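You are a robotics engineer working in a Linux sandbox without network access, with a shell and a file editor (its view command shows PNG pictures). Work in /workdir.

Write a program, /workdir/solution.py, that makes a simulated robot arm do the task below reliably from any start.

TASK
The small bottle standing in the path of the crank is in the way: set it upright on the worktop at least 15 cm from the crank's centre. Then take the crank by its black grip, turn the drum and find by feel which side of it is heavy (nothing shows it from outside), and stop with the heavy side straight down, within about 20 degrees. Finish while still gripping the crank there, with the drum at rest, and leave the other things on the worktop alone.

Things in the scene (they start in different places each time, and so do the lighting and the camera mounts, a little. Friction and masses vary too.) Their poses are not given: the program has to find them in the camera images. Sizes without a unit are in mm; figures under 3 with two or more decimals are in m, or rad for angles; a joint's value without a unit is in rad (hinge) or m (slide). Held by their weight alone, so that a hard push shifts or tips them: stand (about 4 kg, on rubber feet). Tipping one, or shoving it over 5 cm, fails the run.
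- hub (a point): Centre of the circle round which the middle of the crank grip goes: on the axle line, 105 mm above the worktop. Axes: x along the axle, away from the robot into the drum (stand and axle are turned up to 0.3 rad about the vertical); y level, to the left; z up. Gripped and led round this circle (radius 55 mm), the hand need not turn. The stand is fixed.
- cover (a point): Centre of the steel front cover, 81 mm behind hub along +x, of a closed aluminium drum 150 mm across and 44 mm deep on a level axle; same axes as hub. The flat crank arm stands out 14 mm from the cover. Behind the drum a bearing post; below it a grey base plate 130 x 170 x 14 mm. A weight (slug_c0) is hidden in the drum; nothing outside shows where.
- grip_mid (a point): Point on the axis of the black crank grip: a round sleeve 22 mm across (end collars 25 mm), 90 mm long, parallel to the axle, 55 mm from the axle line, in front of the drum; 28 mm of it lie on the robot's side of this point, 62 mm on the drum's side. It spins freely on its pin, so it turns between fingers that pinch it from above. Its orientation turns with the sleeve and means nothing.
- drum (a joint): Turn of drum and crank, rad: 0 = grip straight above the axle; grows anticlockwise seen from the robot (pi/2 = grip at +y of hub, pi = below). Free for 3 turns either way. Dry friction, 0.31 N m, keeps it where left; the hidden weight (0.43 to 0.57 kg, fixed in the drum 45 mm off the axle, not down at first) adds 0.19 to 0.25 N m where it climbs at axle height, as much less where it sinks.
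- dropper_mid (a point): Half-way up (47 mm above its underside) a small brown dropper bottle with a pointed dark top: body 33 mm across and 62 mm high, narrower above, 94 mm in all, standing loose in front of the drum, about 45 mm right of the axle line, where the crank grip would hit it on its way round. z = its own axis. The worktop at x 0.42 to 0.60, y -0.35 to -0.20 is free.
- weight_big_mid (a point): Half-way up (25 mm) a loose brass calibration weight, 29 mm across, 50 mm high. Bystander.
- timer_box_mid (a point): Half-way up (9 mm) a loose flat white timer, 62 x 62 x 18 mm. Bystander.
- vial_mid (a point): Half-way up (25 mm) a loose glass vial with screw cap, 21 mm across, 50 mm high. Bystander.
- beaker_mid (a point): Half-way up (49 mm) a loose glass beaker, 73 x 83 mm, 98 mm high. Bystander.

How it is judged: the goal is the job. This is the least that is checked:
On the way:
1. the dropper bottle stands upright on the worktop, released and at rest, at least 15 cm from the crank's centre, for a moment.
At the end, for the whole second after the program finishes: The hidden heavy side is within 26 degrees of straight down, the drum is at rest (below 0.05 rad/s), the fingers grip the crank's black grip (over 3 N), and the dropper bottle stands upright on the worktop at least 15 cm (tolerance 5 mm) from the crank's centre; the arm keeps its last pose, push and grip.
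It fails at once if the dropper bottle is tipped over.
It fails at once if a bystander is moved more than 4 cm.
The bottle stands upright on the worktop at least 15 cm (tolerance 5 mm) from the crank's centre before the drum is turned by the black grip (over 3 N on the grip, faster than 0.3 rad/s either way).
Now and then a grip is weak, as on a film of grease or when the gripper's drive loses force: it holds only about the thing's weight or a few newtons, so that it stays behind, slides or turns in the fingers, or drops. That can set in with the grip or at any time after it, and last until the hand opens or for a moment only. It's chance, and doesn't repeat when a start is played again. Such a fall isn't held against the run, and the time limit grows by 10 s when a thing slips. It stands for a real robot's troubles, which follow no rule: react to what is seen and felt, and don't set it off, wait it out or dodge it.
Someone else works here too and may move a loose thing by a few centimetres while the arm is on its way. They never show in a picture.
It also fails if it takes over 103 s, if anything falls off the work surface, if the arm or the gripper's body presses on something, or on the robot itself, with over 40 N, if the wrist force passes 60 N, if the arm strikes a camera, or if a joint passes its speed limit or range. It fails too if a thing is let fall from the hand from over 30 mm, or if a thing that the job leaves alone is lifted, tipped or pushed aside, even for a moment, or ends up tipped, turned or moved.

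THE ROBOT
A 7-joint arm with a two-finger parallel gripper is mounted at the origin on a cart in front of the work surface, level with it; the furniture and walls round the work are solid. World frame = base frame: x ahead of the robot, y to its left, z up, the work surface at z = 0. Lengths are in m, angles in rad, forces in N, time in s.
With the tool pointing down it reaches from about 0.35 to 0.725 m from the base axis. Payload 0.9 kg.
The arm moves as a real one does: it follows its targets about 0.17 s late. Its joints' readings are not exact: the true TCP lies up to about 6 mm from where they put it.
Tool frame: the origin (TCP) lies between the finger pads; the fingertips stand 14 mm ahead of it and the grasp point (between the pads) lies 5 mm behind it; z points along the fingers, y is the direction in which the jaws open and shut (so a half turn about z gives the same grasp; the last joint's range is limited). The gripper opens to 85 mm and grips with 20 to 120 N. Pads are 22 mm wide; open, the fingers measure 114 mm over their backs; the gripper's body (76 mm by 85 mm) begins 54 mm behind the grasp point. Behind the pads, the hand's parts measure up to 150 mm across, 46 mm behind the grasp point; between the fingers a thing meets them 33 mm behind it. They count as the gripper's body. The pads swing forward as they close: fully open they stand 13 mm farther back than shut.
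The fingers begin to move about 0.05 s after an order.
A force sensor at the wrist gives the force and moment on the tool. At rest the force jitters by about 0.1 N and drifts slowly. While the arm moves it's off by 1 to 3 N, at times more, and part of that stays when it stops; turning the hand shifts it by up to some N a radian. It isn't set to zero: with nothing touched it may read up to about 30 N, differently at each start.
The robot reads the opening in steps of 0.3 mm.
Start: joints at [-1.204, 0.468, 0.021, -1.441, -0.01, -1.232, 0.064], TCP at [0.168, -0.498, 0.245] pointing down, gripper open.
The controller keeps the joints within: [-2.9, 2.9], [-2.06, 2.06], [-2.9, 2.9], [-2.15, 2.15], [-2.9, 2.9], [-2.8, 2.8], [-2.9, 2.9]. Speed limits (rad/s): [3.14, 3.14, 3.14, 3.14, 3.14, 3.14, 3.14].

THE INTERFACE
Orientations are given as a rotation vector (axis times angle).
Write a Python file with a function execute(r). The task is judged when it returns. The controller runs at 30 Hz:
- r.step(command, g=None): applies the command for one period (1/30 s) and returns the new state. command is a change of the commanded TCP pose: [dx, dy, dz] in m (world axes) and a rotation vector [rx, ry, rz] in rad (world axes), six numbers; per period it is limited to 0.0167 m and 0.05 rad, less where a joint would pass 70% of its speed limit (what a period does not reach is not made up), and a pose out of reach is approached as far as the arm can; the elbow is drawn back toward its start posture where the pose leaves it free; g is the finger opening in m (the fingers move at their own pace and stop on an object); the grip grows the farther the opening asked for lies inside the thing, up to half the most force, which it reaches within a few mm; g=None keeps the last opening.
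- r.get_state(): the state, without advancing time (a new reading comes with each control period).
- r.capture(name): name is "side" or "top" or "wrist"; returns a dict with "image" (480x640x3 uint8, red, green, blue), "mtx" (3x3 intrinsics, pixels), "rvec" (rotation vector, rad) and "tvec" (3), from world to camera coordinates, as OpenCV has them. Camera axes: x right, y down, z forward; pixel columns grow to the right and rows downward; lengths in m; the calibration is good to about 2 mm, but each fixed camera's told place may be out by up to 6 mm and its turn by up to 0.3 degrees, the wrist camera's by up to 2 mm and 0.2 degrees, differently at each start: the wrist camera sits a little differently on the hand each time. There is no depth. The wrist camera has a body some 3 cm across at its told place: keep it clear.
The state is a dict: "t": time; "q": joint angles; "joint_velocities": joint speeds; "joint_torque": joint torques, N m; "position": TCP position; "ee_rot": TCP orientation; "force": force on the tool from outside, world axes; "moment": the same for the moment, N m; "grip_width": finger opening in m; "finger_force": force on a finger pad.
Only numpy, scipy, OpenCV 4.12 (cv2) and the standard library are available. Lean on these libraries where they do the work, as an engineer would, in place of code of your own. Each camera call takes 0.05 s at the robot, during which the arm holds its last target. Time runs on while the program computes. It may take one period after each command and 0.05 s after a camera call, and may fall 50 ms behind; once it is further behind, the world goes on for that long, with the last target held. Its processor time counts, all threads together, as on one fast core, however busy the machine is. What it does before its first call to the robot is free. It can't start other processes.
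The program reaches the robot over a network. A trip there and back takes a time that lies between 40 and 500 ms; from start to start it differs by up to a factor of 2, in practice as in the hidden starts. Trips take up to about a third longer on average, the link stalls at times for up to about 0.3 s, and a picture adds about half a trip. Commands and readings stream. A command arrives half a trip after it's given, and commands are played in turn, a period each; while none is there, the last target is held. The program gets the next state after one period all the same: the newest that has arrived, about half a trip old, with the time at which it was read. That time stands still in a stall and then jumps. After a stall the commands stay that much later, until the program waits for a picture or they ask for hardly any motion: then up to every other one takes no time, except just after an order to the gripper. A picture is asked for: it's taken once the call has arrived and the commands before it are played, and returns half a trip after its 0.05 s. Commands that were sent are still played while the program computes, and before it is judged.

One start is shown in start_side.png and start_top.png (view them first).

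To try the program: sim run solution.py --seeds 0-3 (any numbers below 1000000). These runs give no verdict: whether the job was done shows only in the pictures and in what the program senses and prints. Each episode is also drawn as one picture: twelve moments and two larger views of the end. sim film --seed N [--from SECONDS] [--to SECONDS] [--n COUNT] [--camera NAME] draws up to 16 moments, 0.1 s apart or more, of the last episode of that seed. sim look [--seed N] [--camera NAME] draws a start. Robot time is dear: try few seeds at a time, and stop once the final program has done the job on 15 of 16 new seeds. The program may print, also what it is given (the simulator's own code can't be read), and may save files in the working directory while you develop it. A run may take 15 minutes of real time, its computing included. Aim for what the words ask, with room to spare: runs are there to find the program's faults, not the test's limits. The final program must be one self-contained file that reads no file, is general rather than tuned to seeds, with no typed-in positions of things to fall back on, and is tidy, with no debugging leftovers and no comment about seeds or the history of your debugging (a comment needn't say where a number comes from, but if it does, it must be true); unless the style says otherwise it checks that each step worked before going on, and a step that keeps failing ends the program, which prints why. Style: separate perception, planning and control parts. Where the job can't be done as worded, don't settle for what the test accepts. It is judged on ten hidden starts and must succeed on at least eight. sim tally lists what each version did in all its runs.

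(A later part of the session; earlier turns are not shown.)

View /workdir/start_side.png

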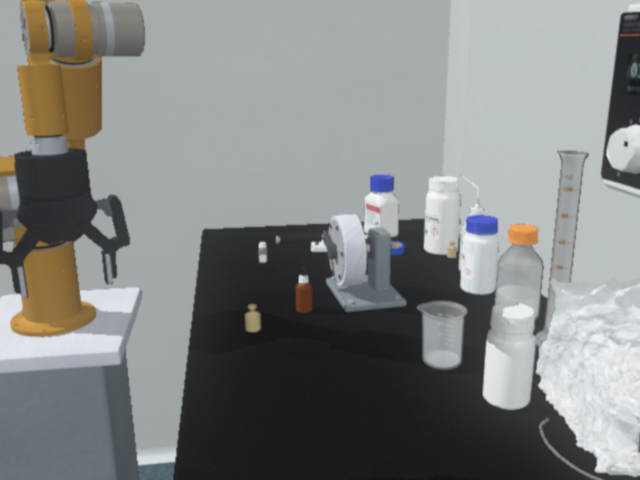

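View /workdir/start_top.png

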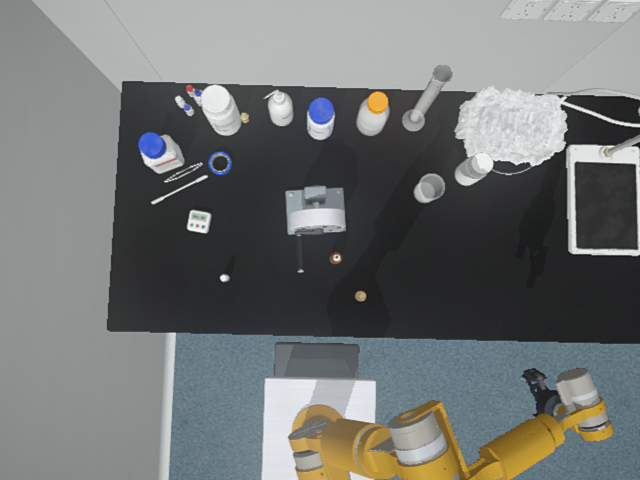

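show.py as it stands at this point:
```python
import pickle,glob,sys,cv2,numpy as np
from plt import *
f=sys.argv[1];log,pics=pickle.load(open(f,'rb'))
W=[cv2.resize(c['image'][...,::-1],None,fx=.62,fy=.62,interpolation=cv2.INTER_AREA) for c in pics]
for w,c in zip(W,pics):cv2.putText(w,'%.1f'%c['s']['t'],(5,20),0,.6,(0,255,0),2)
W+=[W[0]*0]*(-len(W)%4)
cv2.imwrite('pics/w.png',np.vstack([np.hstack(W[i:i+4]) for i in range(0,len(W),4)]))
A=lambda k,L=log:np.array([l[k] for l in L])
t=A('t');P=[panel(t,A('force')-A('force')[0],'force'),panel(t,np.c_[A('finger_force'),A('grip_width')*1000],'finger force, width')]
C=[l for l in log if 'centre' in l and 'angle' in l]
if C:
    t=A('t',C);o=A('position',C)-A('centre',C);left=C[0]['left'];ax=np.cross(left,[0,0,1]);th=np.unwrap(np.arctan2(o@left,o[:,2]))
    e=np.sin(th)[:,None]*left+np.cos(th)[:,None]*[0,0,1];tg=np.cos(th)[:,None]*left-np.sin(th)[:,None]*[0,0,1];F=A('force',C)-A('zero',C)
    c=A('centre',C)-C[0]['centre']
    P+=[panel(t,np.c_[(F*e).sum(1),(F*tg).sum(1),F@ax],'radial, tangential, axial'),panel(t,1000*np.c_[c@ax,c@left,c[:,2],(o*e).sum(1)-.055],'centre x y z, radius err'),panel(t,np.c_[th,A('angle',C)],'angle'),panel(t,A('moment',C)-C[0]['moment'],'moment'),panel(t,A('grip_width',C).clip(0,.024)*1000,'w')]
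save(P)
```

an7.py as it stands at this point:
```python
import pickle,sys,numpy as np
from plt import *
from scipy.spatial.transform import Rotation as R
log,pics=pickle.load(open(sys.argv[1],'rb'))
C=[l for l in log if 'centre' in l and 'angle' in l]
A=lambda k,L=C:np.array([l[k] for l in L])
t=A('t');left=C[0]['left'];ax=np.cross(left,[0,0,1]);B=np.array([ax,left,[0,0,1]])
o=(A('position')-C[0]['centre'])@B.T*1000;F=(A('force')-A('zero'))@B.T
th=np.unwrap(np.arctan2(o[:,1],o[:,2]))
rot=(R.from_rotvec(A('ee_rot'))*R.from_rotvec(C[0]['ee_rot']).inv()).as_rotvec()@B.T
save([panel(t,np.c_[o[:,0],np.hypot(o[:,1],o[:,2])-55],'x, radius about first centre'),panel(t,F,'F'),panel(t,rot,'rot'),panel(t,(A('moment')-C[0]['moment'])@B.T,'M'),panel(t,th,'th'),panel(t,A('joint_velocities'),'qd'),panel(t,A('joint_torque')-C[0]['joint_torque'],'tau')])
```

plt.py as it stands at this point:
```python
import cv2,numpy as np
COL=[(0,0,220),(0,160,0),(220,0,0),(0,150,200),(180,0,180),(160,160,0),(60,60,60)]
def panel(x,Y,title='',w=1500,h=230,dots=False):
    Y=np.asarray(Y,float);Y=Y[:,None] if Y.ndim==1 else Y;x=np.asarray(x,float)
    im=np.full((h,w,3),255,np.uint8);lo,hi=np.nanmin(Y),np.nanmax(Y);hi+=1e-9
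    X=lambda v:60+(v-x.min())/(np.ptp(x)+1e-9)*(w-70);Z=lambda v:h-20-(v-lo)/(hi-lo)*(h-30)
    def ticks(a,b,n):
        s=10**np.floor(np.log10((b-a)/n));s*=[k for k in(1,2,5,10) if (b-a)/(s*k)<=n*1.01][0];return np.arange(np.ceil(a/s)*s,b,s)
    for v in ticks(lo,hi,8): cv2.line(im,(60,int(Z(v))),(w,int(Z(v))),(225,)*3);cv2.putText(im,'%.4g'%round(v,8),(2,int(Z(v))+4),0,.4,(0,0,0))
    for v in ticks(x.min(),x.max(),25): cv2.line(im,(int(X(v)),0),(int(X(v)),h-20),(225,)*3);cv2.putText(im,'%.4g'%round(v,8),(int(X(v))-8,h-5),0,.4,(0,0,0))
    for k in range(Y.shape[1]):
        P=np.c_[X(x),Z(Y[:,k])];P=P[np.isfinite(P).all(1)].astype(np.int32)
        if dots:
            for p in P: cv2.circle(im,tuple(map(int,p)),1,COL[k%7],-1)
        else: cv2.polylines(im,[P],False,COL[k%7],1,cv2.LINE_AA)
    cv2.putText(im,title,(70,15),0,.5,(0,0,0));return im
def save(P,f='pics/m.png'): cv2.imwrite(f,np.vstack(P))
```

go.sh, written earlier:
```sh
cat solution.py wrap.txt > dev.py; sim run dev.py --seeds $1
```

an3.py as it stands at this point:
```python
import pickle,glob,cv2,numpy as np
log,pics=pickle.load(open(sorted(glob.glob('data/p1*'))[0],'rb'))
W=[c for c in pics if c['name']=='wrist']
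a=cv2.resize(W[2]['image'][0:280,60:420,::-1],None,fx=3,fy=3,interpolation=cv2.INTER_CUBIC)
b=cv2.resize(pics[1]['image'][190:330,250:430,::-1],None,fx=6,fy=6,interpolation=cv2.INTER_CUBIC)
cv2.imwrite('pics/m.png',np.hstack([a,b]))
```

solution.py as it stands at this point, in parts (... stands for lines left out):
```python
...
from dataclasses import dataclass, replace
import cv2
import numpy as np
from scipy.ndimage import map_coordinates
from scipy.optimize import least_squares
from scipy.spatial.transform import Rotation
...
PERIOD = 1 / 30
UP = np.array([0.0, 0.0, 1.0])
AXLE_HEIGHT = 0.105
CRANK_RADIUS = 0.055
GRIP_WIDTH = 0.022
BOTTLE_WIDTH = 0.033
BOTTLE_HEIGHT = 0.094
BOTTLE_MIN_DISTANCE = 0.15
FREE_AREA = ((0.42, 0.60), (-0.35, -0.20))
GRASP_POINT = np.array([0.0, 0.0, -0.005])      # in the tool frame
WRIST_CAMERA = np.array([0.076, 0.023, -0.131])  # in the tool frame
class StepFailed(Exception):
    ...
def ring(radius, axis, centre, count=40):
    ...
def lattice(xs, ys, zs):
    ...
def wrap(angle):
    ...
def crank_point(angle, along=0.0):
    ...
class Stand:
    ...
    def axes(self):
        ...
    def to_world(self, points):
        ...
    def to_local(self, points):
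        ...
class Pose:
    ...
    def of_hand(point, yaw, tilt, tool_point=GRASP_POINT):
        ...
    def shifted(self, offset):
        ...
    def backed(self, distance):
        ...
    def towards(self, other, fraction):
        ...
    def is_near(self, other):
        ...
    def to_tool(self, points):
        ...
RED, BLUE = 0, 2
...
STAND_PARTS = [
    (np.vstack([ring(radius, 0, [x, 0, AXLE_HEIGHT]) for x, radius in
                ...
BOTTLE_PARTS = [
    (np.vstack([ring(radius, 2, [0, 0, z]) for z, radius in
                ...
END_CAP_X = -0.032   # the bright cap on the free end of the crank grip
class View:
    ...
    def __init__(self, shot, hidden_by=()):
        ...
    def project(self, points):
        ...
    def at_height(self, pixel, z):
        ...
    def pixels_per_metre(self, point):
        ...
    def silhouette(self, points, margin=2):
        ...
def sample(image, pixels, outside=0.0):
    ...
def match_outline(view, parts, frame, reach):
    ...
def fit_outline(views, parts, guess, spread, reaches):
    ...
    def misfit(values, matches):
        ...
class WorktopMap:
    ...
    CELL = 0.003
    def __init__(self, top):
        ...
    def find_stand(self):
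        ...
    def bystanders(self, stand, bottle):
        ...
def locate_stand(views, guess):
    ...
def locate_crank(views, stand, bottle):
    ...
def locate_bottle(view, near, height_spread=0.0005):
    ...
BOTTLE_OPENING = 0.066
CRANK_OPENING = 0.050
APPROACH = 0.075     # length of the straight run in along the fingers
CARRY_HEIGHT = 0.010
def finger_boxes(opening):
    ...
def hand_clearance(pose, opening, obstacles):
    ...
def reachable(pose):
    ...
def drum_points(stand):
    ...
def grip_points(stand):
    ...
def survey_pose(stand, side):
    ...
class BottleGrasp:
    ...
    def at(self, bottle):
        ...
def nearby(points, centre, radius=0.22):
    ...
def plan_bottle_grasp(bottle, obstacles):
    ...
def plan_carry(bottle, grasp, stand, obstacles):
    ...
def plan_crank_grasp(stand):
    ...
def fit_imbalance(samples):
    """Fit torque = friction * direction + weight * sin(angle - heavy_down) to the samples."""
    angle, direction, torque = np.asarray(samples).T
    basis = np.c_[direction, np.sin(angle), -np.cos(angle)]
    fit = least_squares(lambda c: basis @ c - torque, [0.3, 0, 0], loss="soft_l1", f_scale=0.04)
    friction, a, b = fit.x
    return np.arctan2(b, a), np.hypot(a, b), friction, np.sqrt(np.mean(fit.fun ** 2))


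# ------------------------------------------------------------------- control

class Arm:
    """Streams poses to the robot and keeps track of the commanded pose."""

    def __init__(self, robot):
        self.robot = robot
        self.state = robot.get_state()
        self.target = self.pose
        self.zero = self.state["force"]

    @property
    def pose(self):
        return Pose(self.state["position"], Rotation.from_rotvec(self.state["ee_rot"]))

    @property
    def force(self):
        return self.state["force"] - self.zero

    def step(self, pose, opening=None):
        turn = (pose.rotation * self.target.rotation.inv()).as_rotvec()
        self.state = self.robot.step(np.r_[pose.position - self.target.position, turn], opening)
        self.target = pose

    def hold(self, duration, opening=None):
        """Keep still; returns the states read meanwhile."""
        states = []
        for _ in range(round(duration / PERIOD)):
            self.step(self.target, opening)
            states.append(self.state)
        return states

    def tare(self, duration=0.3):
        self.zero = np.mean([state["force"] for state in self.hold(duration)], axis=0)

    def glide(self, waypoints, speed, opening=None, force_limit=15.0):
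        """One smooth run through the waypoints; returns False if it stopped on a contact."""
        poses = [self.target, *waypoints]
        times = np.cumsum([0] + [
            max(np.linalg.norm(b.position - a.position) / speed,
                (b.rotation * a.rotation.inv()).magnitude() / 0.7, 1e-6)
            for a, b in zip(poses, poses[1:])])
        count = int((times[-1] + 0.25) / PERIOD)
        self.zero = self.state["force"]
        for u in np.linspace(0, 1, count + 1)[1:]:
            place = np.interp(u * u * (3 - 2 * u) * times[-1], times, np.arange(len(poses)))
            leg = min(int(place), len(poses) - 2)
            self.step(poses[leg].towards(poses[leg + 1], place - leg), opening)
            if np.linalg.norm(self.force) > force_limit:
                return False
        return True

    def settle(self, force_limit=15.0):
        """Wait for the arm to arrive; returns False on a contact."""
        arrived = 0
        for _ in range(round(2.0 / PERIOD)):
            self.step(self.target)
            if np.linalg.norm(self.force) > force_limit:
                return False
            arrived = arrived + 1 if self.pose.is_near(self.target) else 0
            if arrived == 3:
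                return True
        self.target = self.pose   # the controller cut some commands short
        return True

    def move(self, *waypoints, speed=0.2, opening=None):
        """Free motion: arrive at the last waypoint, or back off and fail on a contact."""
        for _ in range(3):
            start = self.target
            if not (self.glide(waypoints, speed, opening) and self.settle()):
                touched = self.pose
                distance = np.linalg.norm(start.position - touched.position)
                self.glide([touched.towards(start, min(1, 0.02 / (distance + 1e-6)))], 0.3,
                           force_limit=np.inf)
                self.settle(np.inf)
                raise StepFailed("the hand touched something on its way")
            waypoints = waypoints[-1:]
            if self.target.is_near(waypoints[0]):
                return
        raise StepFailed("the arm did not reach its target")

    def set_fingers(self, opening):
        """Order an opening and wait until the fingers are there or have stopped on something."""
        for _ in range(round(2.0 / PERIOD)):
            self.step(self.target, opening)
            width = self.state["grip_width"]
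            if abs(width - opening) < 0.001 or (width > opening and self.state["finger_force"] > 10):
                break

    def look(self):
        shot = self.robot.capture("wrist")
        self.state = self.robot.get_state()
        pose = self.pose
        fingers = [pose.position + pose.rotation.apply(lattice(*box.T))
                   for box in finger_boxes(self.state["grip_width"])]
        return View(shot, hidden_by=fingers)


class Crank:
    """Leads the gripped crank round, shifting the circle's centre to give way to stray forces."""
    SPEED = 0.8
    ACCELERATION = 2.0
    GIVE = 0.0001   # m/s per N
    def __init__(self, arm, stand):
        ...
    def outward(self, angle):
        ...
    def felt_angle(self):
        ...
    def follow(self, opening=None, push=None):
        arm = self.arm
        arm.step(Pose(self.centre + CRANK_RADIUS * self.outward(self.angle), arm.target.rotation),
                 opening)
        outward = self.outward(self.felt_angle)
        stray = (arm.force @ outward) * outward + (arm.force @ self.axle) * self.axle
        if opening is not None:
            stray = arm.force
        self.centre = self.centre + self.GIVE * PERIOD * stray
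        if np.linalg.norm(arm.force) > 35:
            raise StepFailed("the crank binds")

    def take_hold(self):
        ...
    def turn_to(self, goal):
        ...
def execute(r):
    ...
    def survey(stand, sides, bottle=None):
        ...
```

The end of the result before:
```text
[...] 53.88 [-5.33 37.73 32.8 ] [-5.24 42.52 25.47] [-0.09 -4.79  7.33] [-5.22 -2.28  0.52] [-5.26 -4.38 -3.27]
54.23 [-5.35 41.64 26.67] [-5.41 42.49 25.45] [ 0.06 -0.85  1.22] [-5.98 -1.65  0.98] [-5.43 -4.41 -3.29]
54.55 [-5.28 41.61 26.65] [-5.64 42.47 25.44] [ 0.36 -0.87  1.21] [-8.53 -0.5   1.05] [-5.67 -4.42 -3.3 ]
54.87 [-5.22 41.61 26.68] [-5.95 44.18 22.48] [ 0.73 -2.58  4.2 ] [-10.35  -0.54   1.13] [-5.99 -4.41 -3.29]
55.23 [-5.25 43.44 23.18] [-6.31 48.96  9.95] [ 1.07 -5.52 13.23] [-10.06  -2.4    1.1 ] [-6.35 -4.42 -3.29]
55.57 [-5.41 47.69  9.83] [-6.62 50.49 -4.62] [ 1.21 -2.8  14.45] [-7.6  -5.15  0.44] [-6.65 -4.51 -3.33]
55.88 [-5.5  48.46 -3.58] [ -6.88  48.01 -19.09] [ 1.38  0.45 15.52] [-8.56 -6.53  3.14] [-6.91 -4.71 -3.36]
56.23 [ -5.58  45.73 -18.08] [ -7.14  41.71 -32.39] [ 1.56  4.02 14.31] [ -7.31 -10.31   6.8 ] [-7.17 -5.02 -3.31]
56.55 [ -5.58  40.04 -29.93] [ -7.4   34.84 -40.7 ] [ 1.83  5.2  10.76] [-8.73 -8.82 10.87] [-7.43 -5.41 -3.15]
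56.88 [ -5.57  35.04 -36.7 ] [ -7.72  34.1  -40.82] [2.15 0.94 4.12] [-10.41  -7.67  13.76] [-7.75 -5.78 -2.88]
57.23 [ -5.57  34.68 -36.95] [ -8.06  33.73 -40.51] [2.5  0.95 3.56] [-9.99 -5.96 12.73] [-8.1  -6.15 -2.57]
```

```bash
cd /workdir; python3 - <<'E'
s=open('solution.py').read()
s=s.replace("""        if opening is not None:
            stray = arm.force
        self.centre = self.centre + self.GIVE * PERIOD * stray
""","""        if opening is not None:
            self.centre = self.centre + self.GIVE * PERIOD * arm.force
""").replace("GIVE = 0.0001","GIVE = 0.0002")
open('solution.py','w').write(s)
s=open('wrap.txt').read()
s=s.replace("    finally:\n","    finally:\n        Spy().capture('top'); Spy().capture('side')\n")
open('wrap.txt','w').write(s)
E
cat > moved.py <<'E'
import pickle,sys
from solution import *
np.set_printoptions(precision=1,suppress=True)
for f in sys.argv[1:]:
    log,pics=pickle.load(open(f,'rb'));T=[View(p) for p in pics if p['name']=='top']
    s=WorktopMap(T[0]).find_stand()
    a,_=fit_outline([T[0]],STAND_PARTS,s,[.02,.02,1e-4,.1],(5,4,3));b,q=fit_outline([T[-1]],STAND_PARTS,a,[.02,.02,1e-4,.1],(5,4,3))
    print(f,'plate moved mm',(b.to_world([.14,0,0])-a.to_world([.14,0,0]))[:2]*1000,'deg',np.degrees(b.yaw-a.yaw).round(1),round(q,2))
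E
sh go.sh 0-2; python3 moved.py $(ls -tr data/r_*|tail -3); i=0; for f in $(ls -tr data/r_*|tail -3); do python3 show.py $f; python3 -c "
import cv2;cv2.imwrite('pics/m$i.png',cv2.imread('pics/m.png')[460:920])"; i=$((i+1)); done; python3 -c "
import cv2,numpy as np;cv2.imwrite('pics/m.png',np.vstack([cv2.imread('pics/m%d.png'%i) for i in range(3)]))"
```

View /workdir/pics/m.png

```text
seed 0: ran (59.63 s, 0.13 s of it while the program computed)
  peaks (forces smoothed over 0.04 s; joint_speed as a share of its limit): {'wrist_N': 22.29, 'joint_speed': 0.65}
  printed:
    coarse Stand(origin=array([0.55545224, 0.04168979, 0.        ]), yaw=np.float64(-0.28), crank=0.0)
    bottle [ 0.5338  0.0072 -0.0019] 0.9
    stand Stand(origin=array([ 0.54308875,  0.04382046, -0.00183112]), yaw=np.float64(-0.2864462668276202), crank=np.float64(1.0122909661567112)) 6.05
    grasp BottleGrasp(yaw=np.float64(0.4), tilt=0.5) 0.028716900913815808
    bottle [ 0.5357  0.0075 -0.0019] 0.9
    carry (np.float64(0.02967389456030607), array([ 0.56      , -0.29      , -0.00194275]))
    bottle [ 0.5362  0.0067 -0.0017] 0.78
    bottle [ 0.5369  0.0075 -0.0014] 0.8
    bottle [0.5361 0.0079 0.0079] 0.8
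    bottle [ 0.5606 -0.2898  0.0082] 0.81
    bottle [ 0.5599 -0.2895 -0.002 ] 0.88
    stand Stand(origin=array([ 0.54318318,  0.04394191, -0.00192954]), yaw=np.float64(-0.28752782273827854), crank=np.float64(1.0122909661567112)) 26.025
    (np.float64(2.3147083485651945), np.float64(0.23851189343360646), np.float64(0.3151394181032547), np.float64(0.019909169614680863))
    (np.float64(2.320826948559589), np.float64(0.2761714447429467), np.float64(0.33559903031934313), np.float64(0.05440606159247463))
    57.7167
    data/r_216432785.pkl
seed 1: ran (46.43 s, 0.14 s of it while the program computed)
  peaks (forces smoothed over 0.04 s; joint_speed as a share of its limit): {'wrist_N': 59.55, 'joint_speed': 0.53}
  printed:
    coarse Stand(origin=array([0.53745224, 0.11731021, 0.        ]), yaw=np.float64(0.2799999999999997), crank=0.0)
    bottle [ 0.5354  0.0669 -0.0018] 0.88
    stand Stand(origin=array([ 0.53037953,  0.11204519, -0.00168117]), yaw=np.float64(0.2751566174741302), crank=np.float64(0.9861110273767961)) 5.5917
    grasp BottleGrasp(yaw=np.float64(0.8000000000000002), tilt=0.5) 0.02806288134179087
    bottle [ 0.5372  0.0667 -0.0017] 0.92
    carry (np.float64(0.02978630089269162), array([ 0.56     , -0.24     , -0.0017116]))
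    bottle [ 0.5377  0.0663 -0.0017] 0.77
    bottle [ 0.5367  0.0688 -0.0015] 0.82
    bottle [0.5353 0.0678 0.0074] 0.78
    bottle [ 0.5601 -0.238   0.0082] 0.85
    bottle [ 0.5593 -0.2373 -0.0018] 0.89
    stand Stand(origin=array([ 0.53050243,  0.11207921, -0.0015002 ]), yaw=np.float64(0.2746755084492858), crank=np.float64(0.9861110273767961)) 23.6
    (np.float64(-2.4606150120306665), np.float64(0.2480163437750388), np.float64(0.625768318438121), np.float64(0.18077054092722716))
    Traceback (most recent call last):
      File "/workdir/dev.py", line 692, in execute
        try: _execute(Spy())
             ~~~~~~~~^^^^^^^
      File "/workdir/dev.py", line 667, in execute
        crank.turn_to(start)
        ~~~~~~~~~~~~~^^^^^^^
      File "/workdir/dev.py", line 605, in turn_to
        self.follow()
        ~~~~~~~~~~~^^
      File "/workdir/dev.py", line 588, in follow
        raise StepFailed("the crank binds")
    program.StepFailed: the crank binds
    
    data/r_216425271.pkl
seed 2: ran (48.76 s, 0.28 s of it while the program computed)
  peaks (forces smoothed over 0.04 s; joint_speed as a share of its limit): {'wrist_N': 41.08, 'joint_speed': 0.55}
  printed:
    coarse Stand(origin=array([0.52545224, 0.05068979, 0.        ]), yaw=np.float64(-0.28), crank=0.0)
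    bottle [ 0.4961  0.0045 -0.0026] 0.91
    stand Stand(origin=array([ 0.5087797 ,  0.04378025, -0.00258752]), yaw=np.float64(-0.24879471820836924), crank=np.float64(0.7592182246175336)) 5.9583
    grasp BottleGrasp(yaw=np.float64(0.6000000000000002), tilt=0.35) 0.024726457227545524
    bottle [ 0.4978  0.0049 -0.0026] 0.88
    carry (np.float64(0.03012822663000947), array([ 0.52666667, -0.29      , -0.00263714]))
    bottle [ 0.4979  0.0047 -0.0023] 0.7
    bottle [ 0.498   0.005  -0.0027] 0.6
    bottle [0.4969 0.0051 0.0057] 0.55
    bottle [ 0.5268 -0.2898  0.0102] 0.7
    bottle [ 0.5259 -0.2896 -0.002 ] 0.95
    stand Stand(origin=array([ 0.50931574,  0.04393076, -0.00234853]), yaw=np.float64(-0.2526098018569573), crank=np.float64(0.7592182246175336)) 24.6167
    (np.float64(-2.8541148846638427), np.float64(0.2511781132609699), np.float64(0.33469444049559505), np.float64(0.03050233406877039))
    Traceback (most recent call last):
      File "/workdir/dev.py", line 692, in execute
        try: _execute(Spy())
             ~~~~~~~~^^^^^^^
      File "/workdir/dev.py", line 667, in execute
        crank.turn_to(start)
        ~~~~~~~~~~~~~^^^^^^^
      File "/workdir/dev.py", line 605, in turn_to
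        self.follow()
        ~~~~~~~~~~~^^
      File "/workdir/dev.py", line 588, in follow
        raise StepFailed("the crank binds")
    program.StepFailed: the crank binds
    
    data/r_216427339.pkl
seed 0 drawn, picture: /workdir/pics/film_9_0.png
seed 1 drawn, picture: /workdir/pics/film_9_1.png
seed 2 drawn, picture: /workdir/pics/film_9_2.png
3 run
data/r_216425271.pkl plate moved mm [-6.7 -3.3] deg -0.5 0.21
data/r_216427339.pkl plate moved mm [-4.8  0.4] deg 1.0 0.96
data/r_216432785.pkl plate moved mm [-2.3 -1.9] deg -0.3 0.94
```

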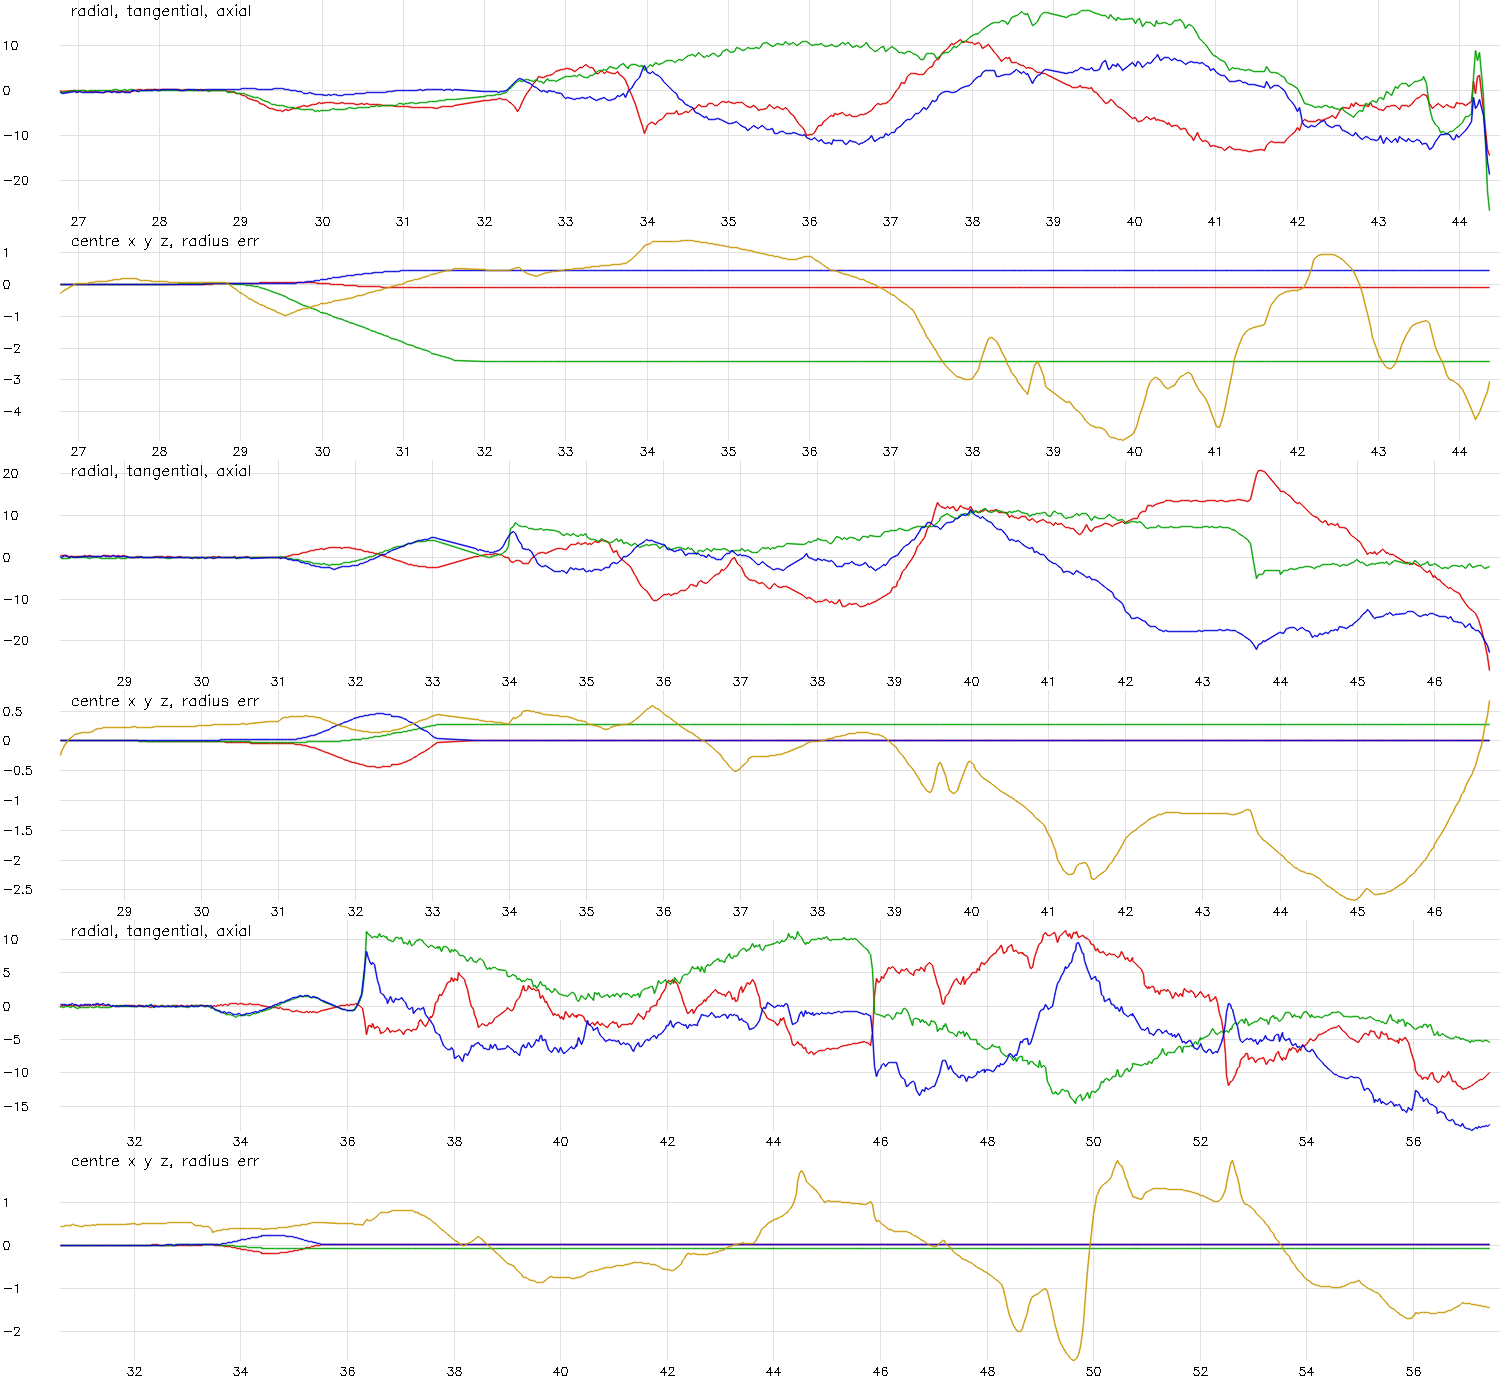

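```bash
cd /workdir; sim film --seed 1 --from 36 --to 46 --n 12 --camera side; python3 an7.py data/r_216425271.pkl; cp pics/m.png pics/m1.png;  python3 an7.py data/r_216427339.pkl; ls -t pics | head -4
```

View /workdir/pics/film_9_1.png

View /workdir/pics/m1.png

View /workdir/pics/m.png

```text
picture: /workdir/pics/part_1_1.png
m.png
m1.png
part_1_1.png
m2.png
```

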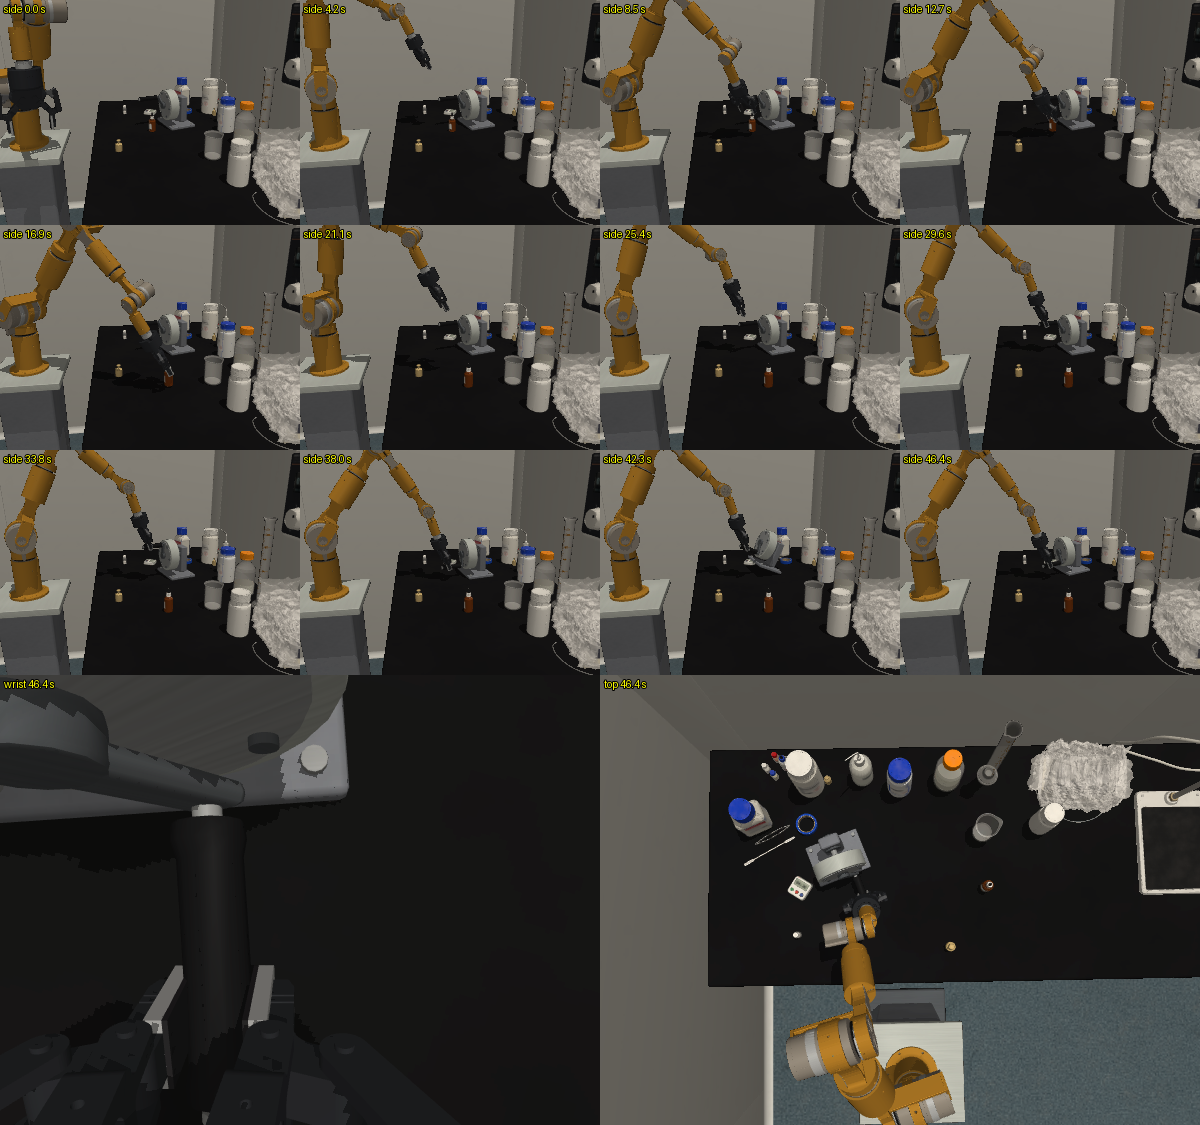

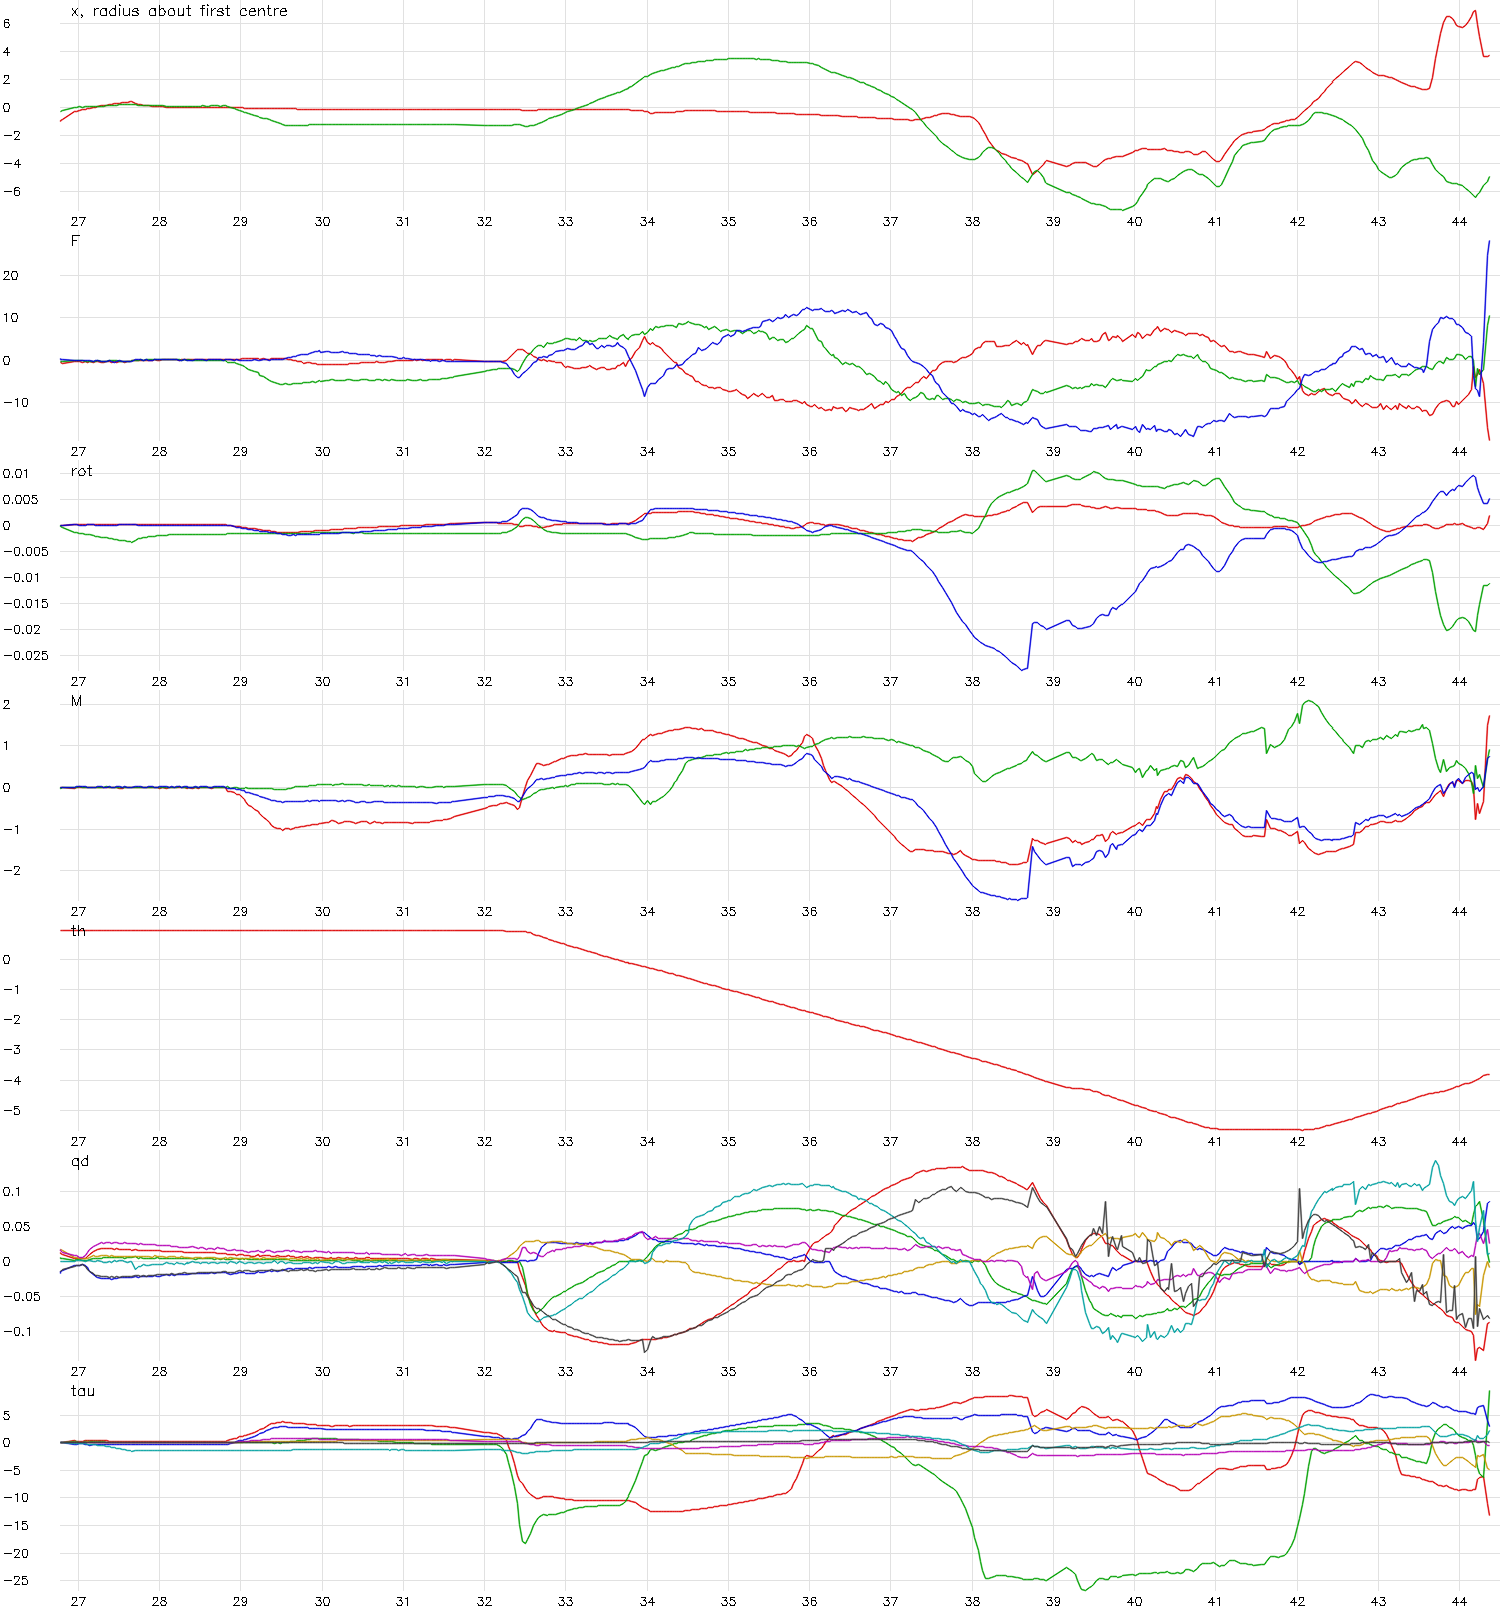

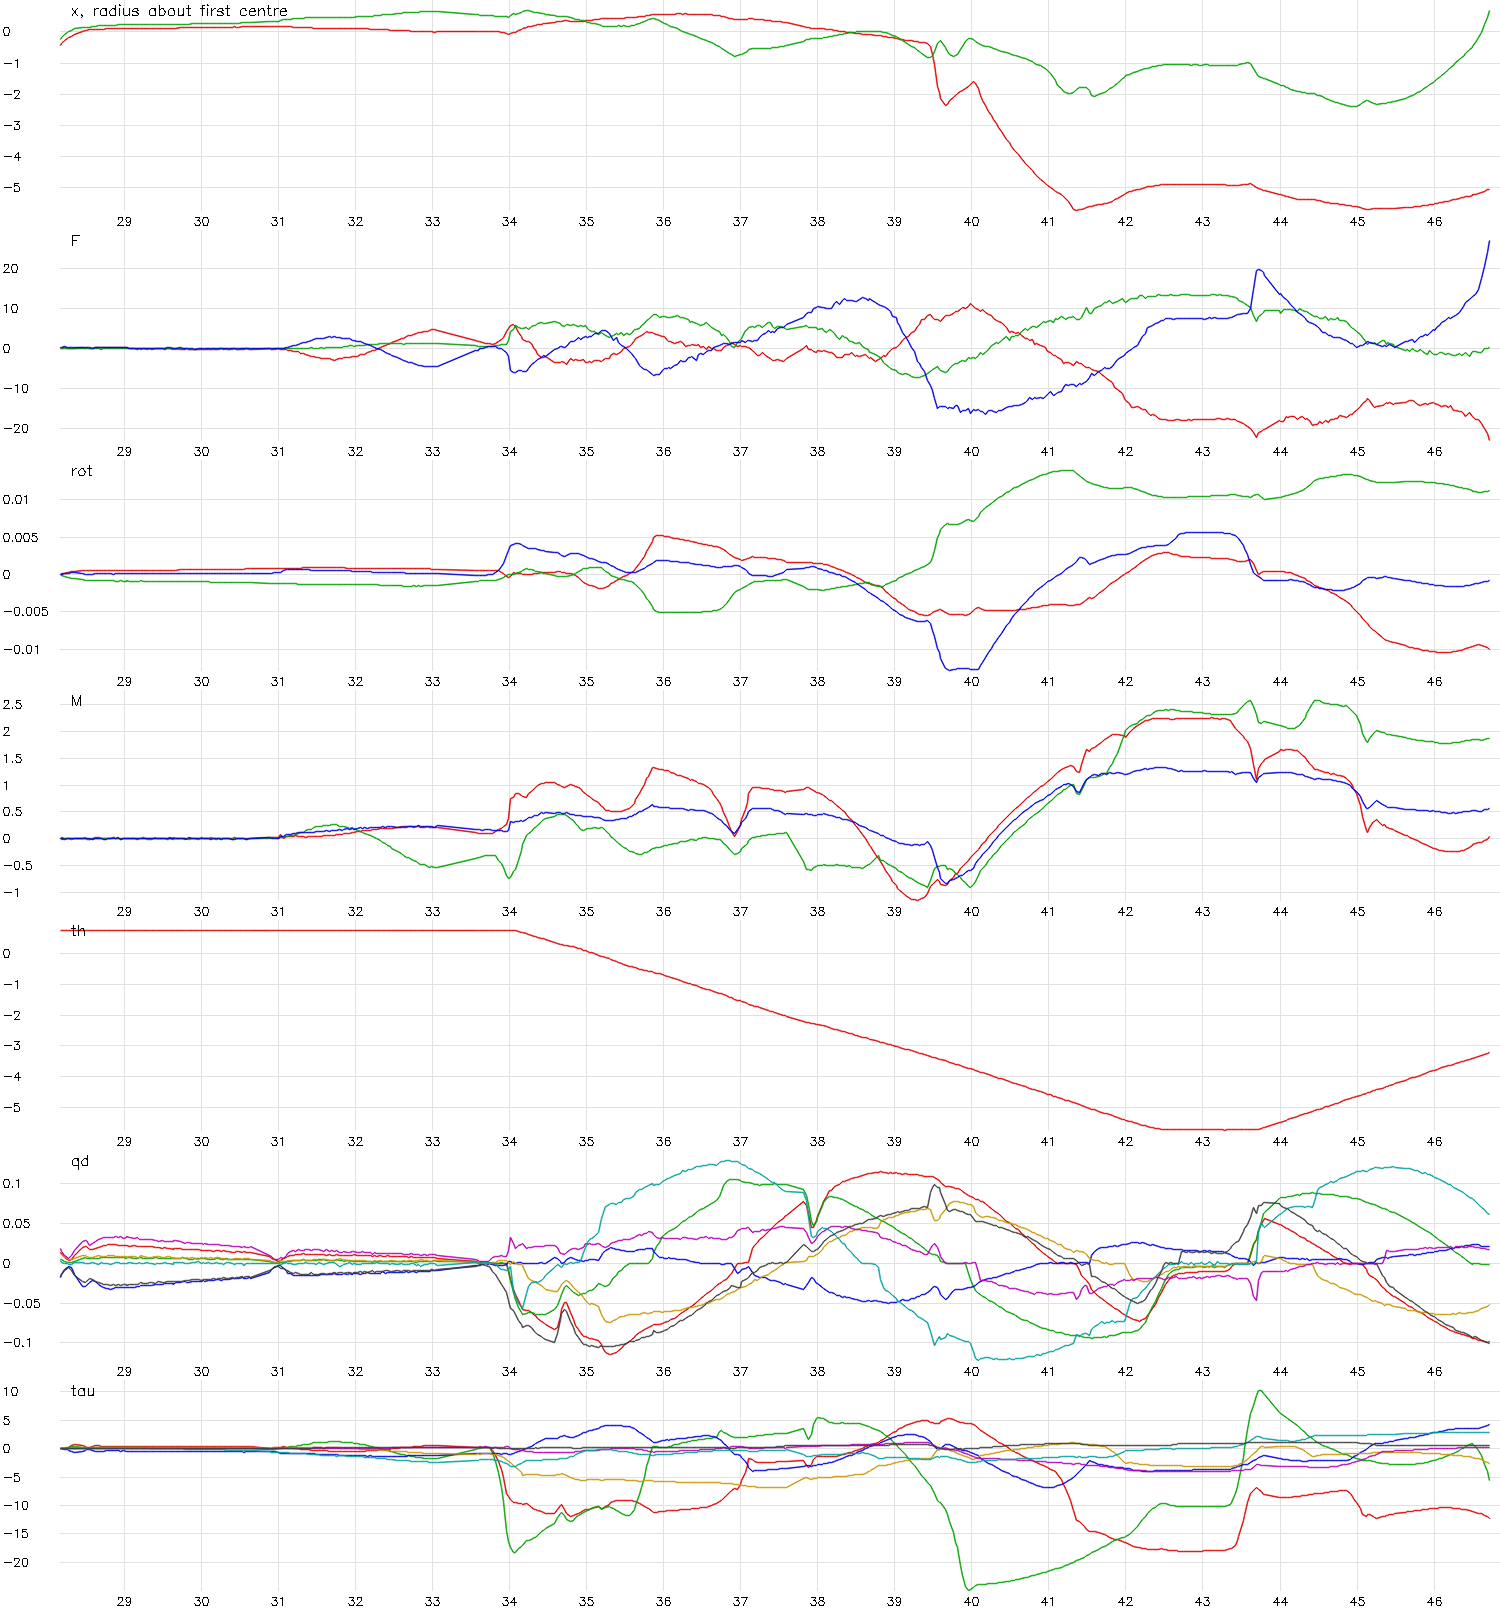

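```bash
cd /workdir; cat > an9.py <<'E'
import pickle,sys,glob,numpy as np
from plt import *
from scipy.spatial.transform import Rotation as R
np.set_printoptions(precision=3,suppress=True,linewidth=150)
X=[];Y=[];
for f in sys.argv[1:]:
    log,pics=pickle.load(open(f,'rb'))
    C=[l for l in log if 'centre' in l and 'angle' in l]
    A=lambda k,L=C:np.array([l[k] for l in L])
    t=A('t');left=C[0]['left'];ax=np.cross(left,[0,0,1]);B=np.array([ax,left,[0,0,1]])
    o=(A('position')-A('centre'))@B.T*1000;F=(A('force')-A('zero'))@B.T;M=(A('moment')-C[0]['moment'])@B.T
    z=B@R.from_rotvec(C[0]['ee_rot']).apply([0,0,1])
    L=np.sum(M[:,0]*np.cross(z,F)[:,0])/np.sum(np.cross(z,F)[:,0]**2);Mt=M-L*np.cross(z,F);print('lever',L,Mt.std(0))
    r=np.hypot(o[:,1],o[:,2]);e=o*[0,1,1]/r[:,None];k=np.abs(A('angle')-C[0]['angle'])>.01
    W=np.c_[F,Mt[:,1:],np.ones(len(F))]
    X.append(np.c_[W*e[:,1:2],W*e[:,2:3],np.ones(len(F))][k]);Y.append(np.c_[r-55,o[:,0],W][k])
X=np.vstack(X);Y=np.vstack(Y)
c=np.linalg.lstsq(X,Y[:,0],rcond=None)[0];print('y',c[:6],'\nz',c[6:12],c[12]);d=np.linalg.lstsq(Y[:,2:],Y[:,1],rcond=None)[0];print('x',d)
i=np.arange(len(X));save([panel(i,np.c_[Y[:,0],X@c]),panel(i,np.c_[Y[:,1],Y[:,2:]@d])])
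E
python3 an9.py data/r_216425271.pkl data/r_216427339.pkl data/r_216432785.pkl data/r_216275017.pkl
```

View /workdir/pics/m.png

```text
lever 0.19084261341648376 [0.119 0.381 0.575]
lever 0.17460443357063843 [0.057 0.111 0.269]
lever 0.17350759274663438 [0.059 0.117 0.251]
lever 0.17216909548648326 [0.06  0.143 0.508]
y [ 0.055  0.073  0.021 -0.691  0.314 -0.848] 
z [-0.021 -0.05  -0.073  0.067  0.584  1.108] 0.007203786867412162
x [ 0.156 -0.017  0.083 -0.462  0.436  0.346]
```

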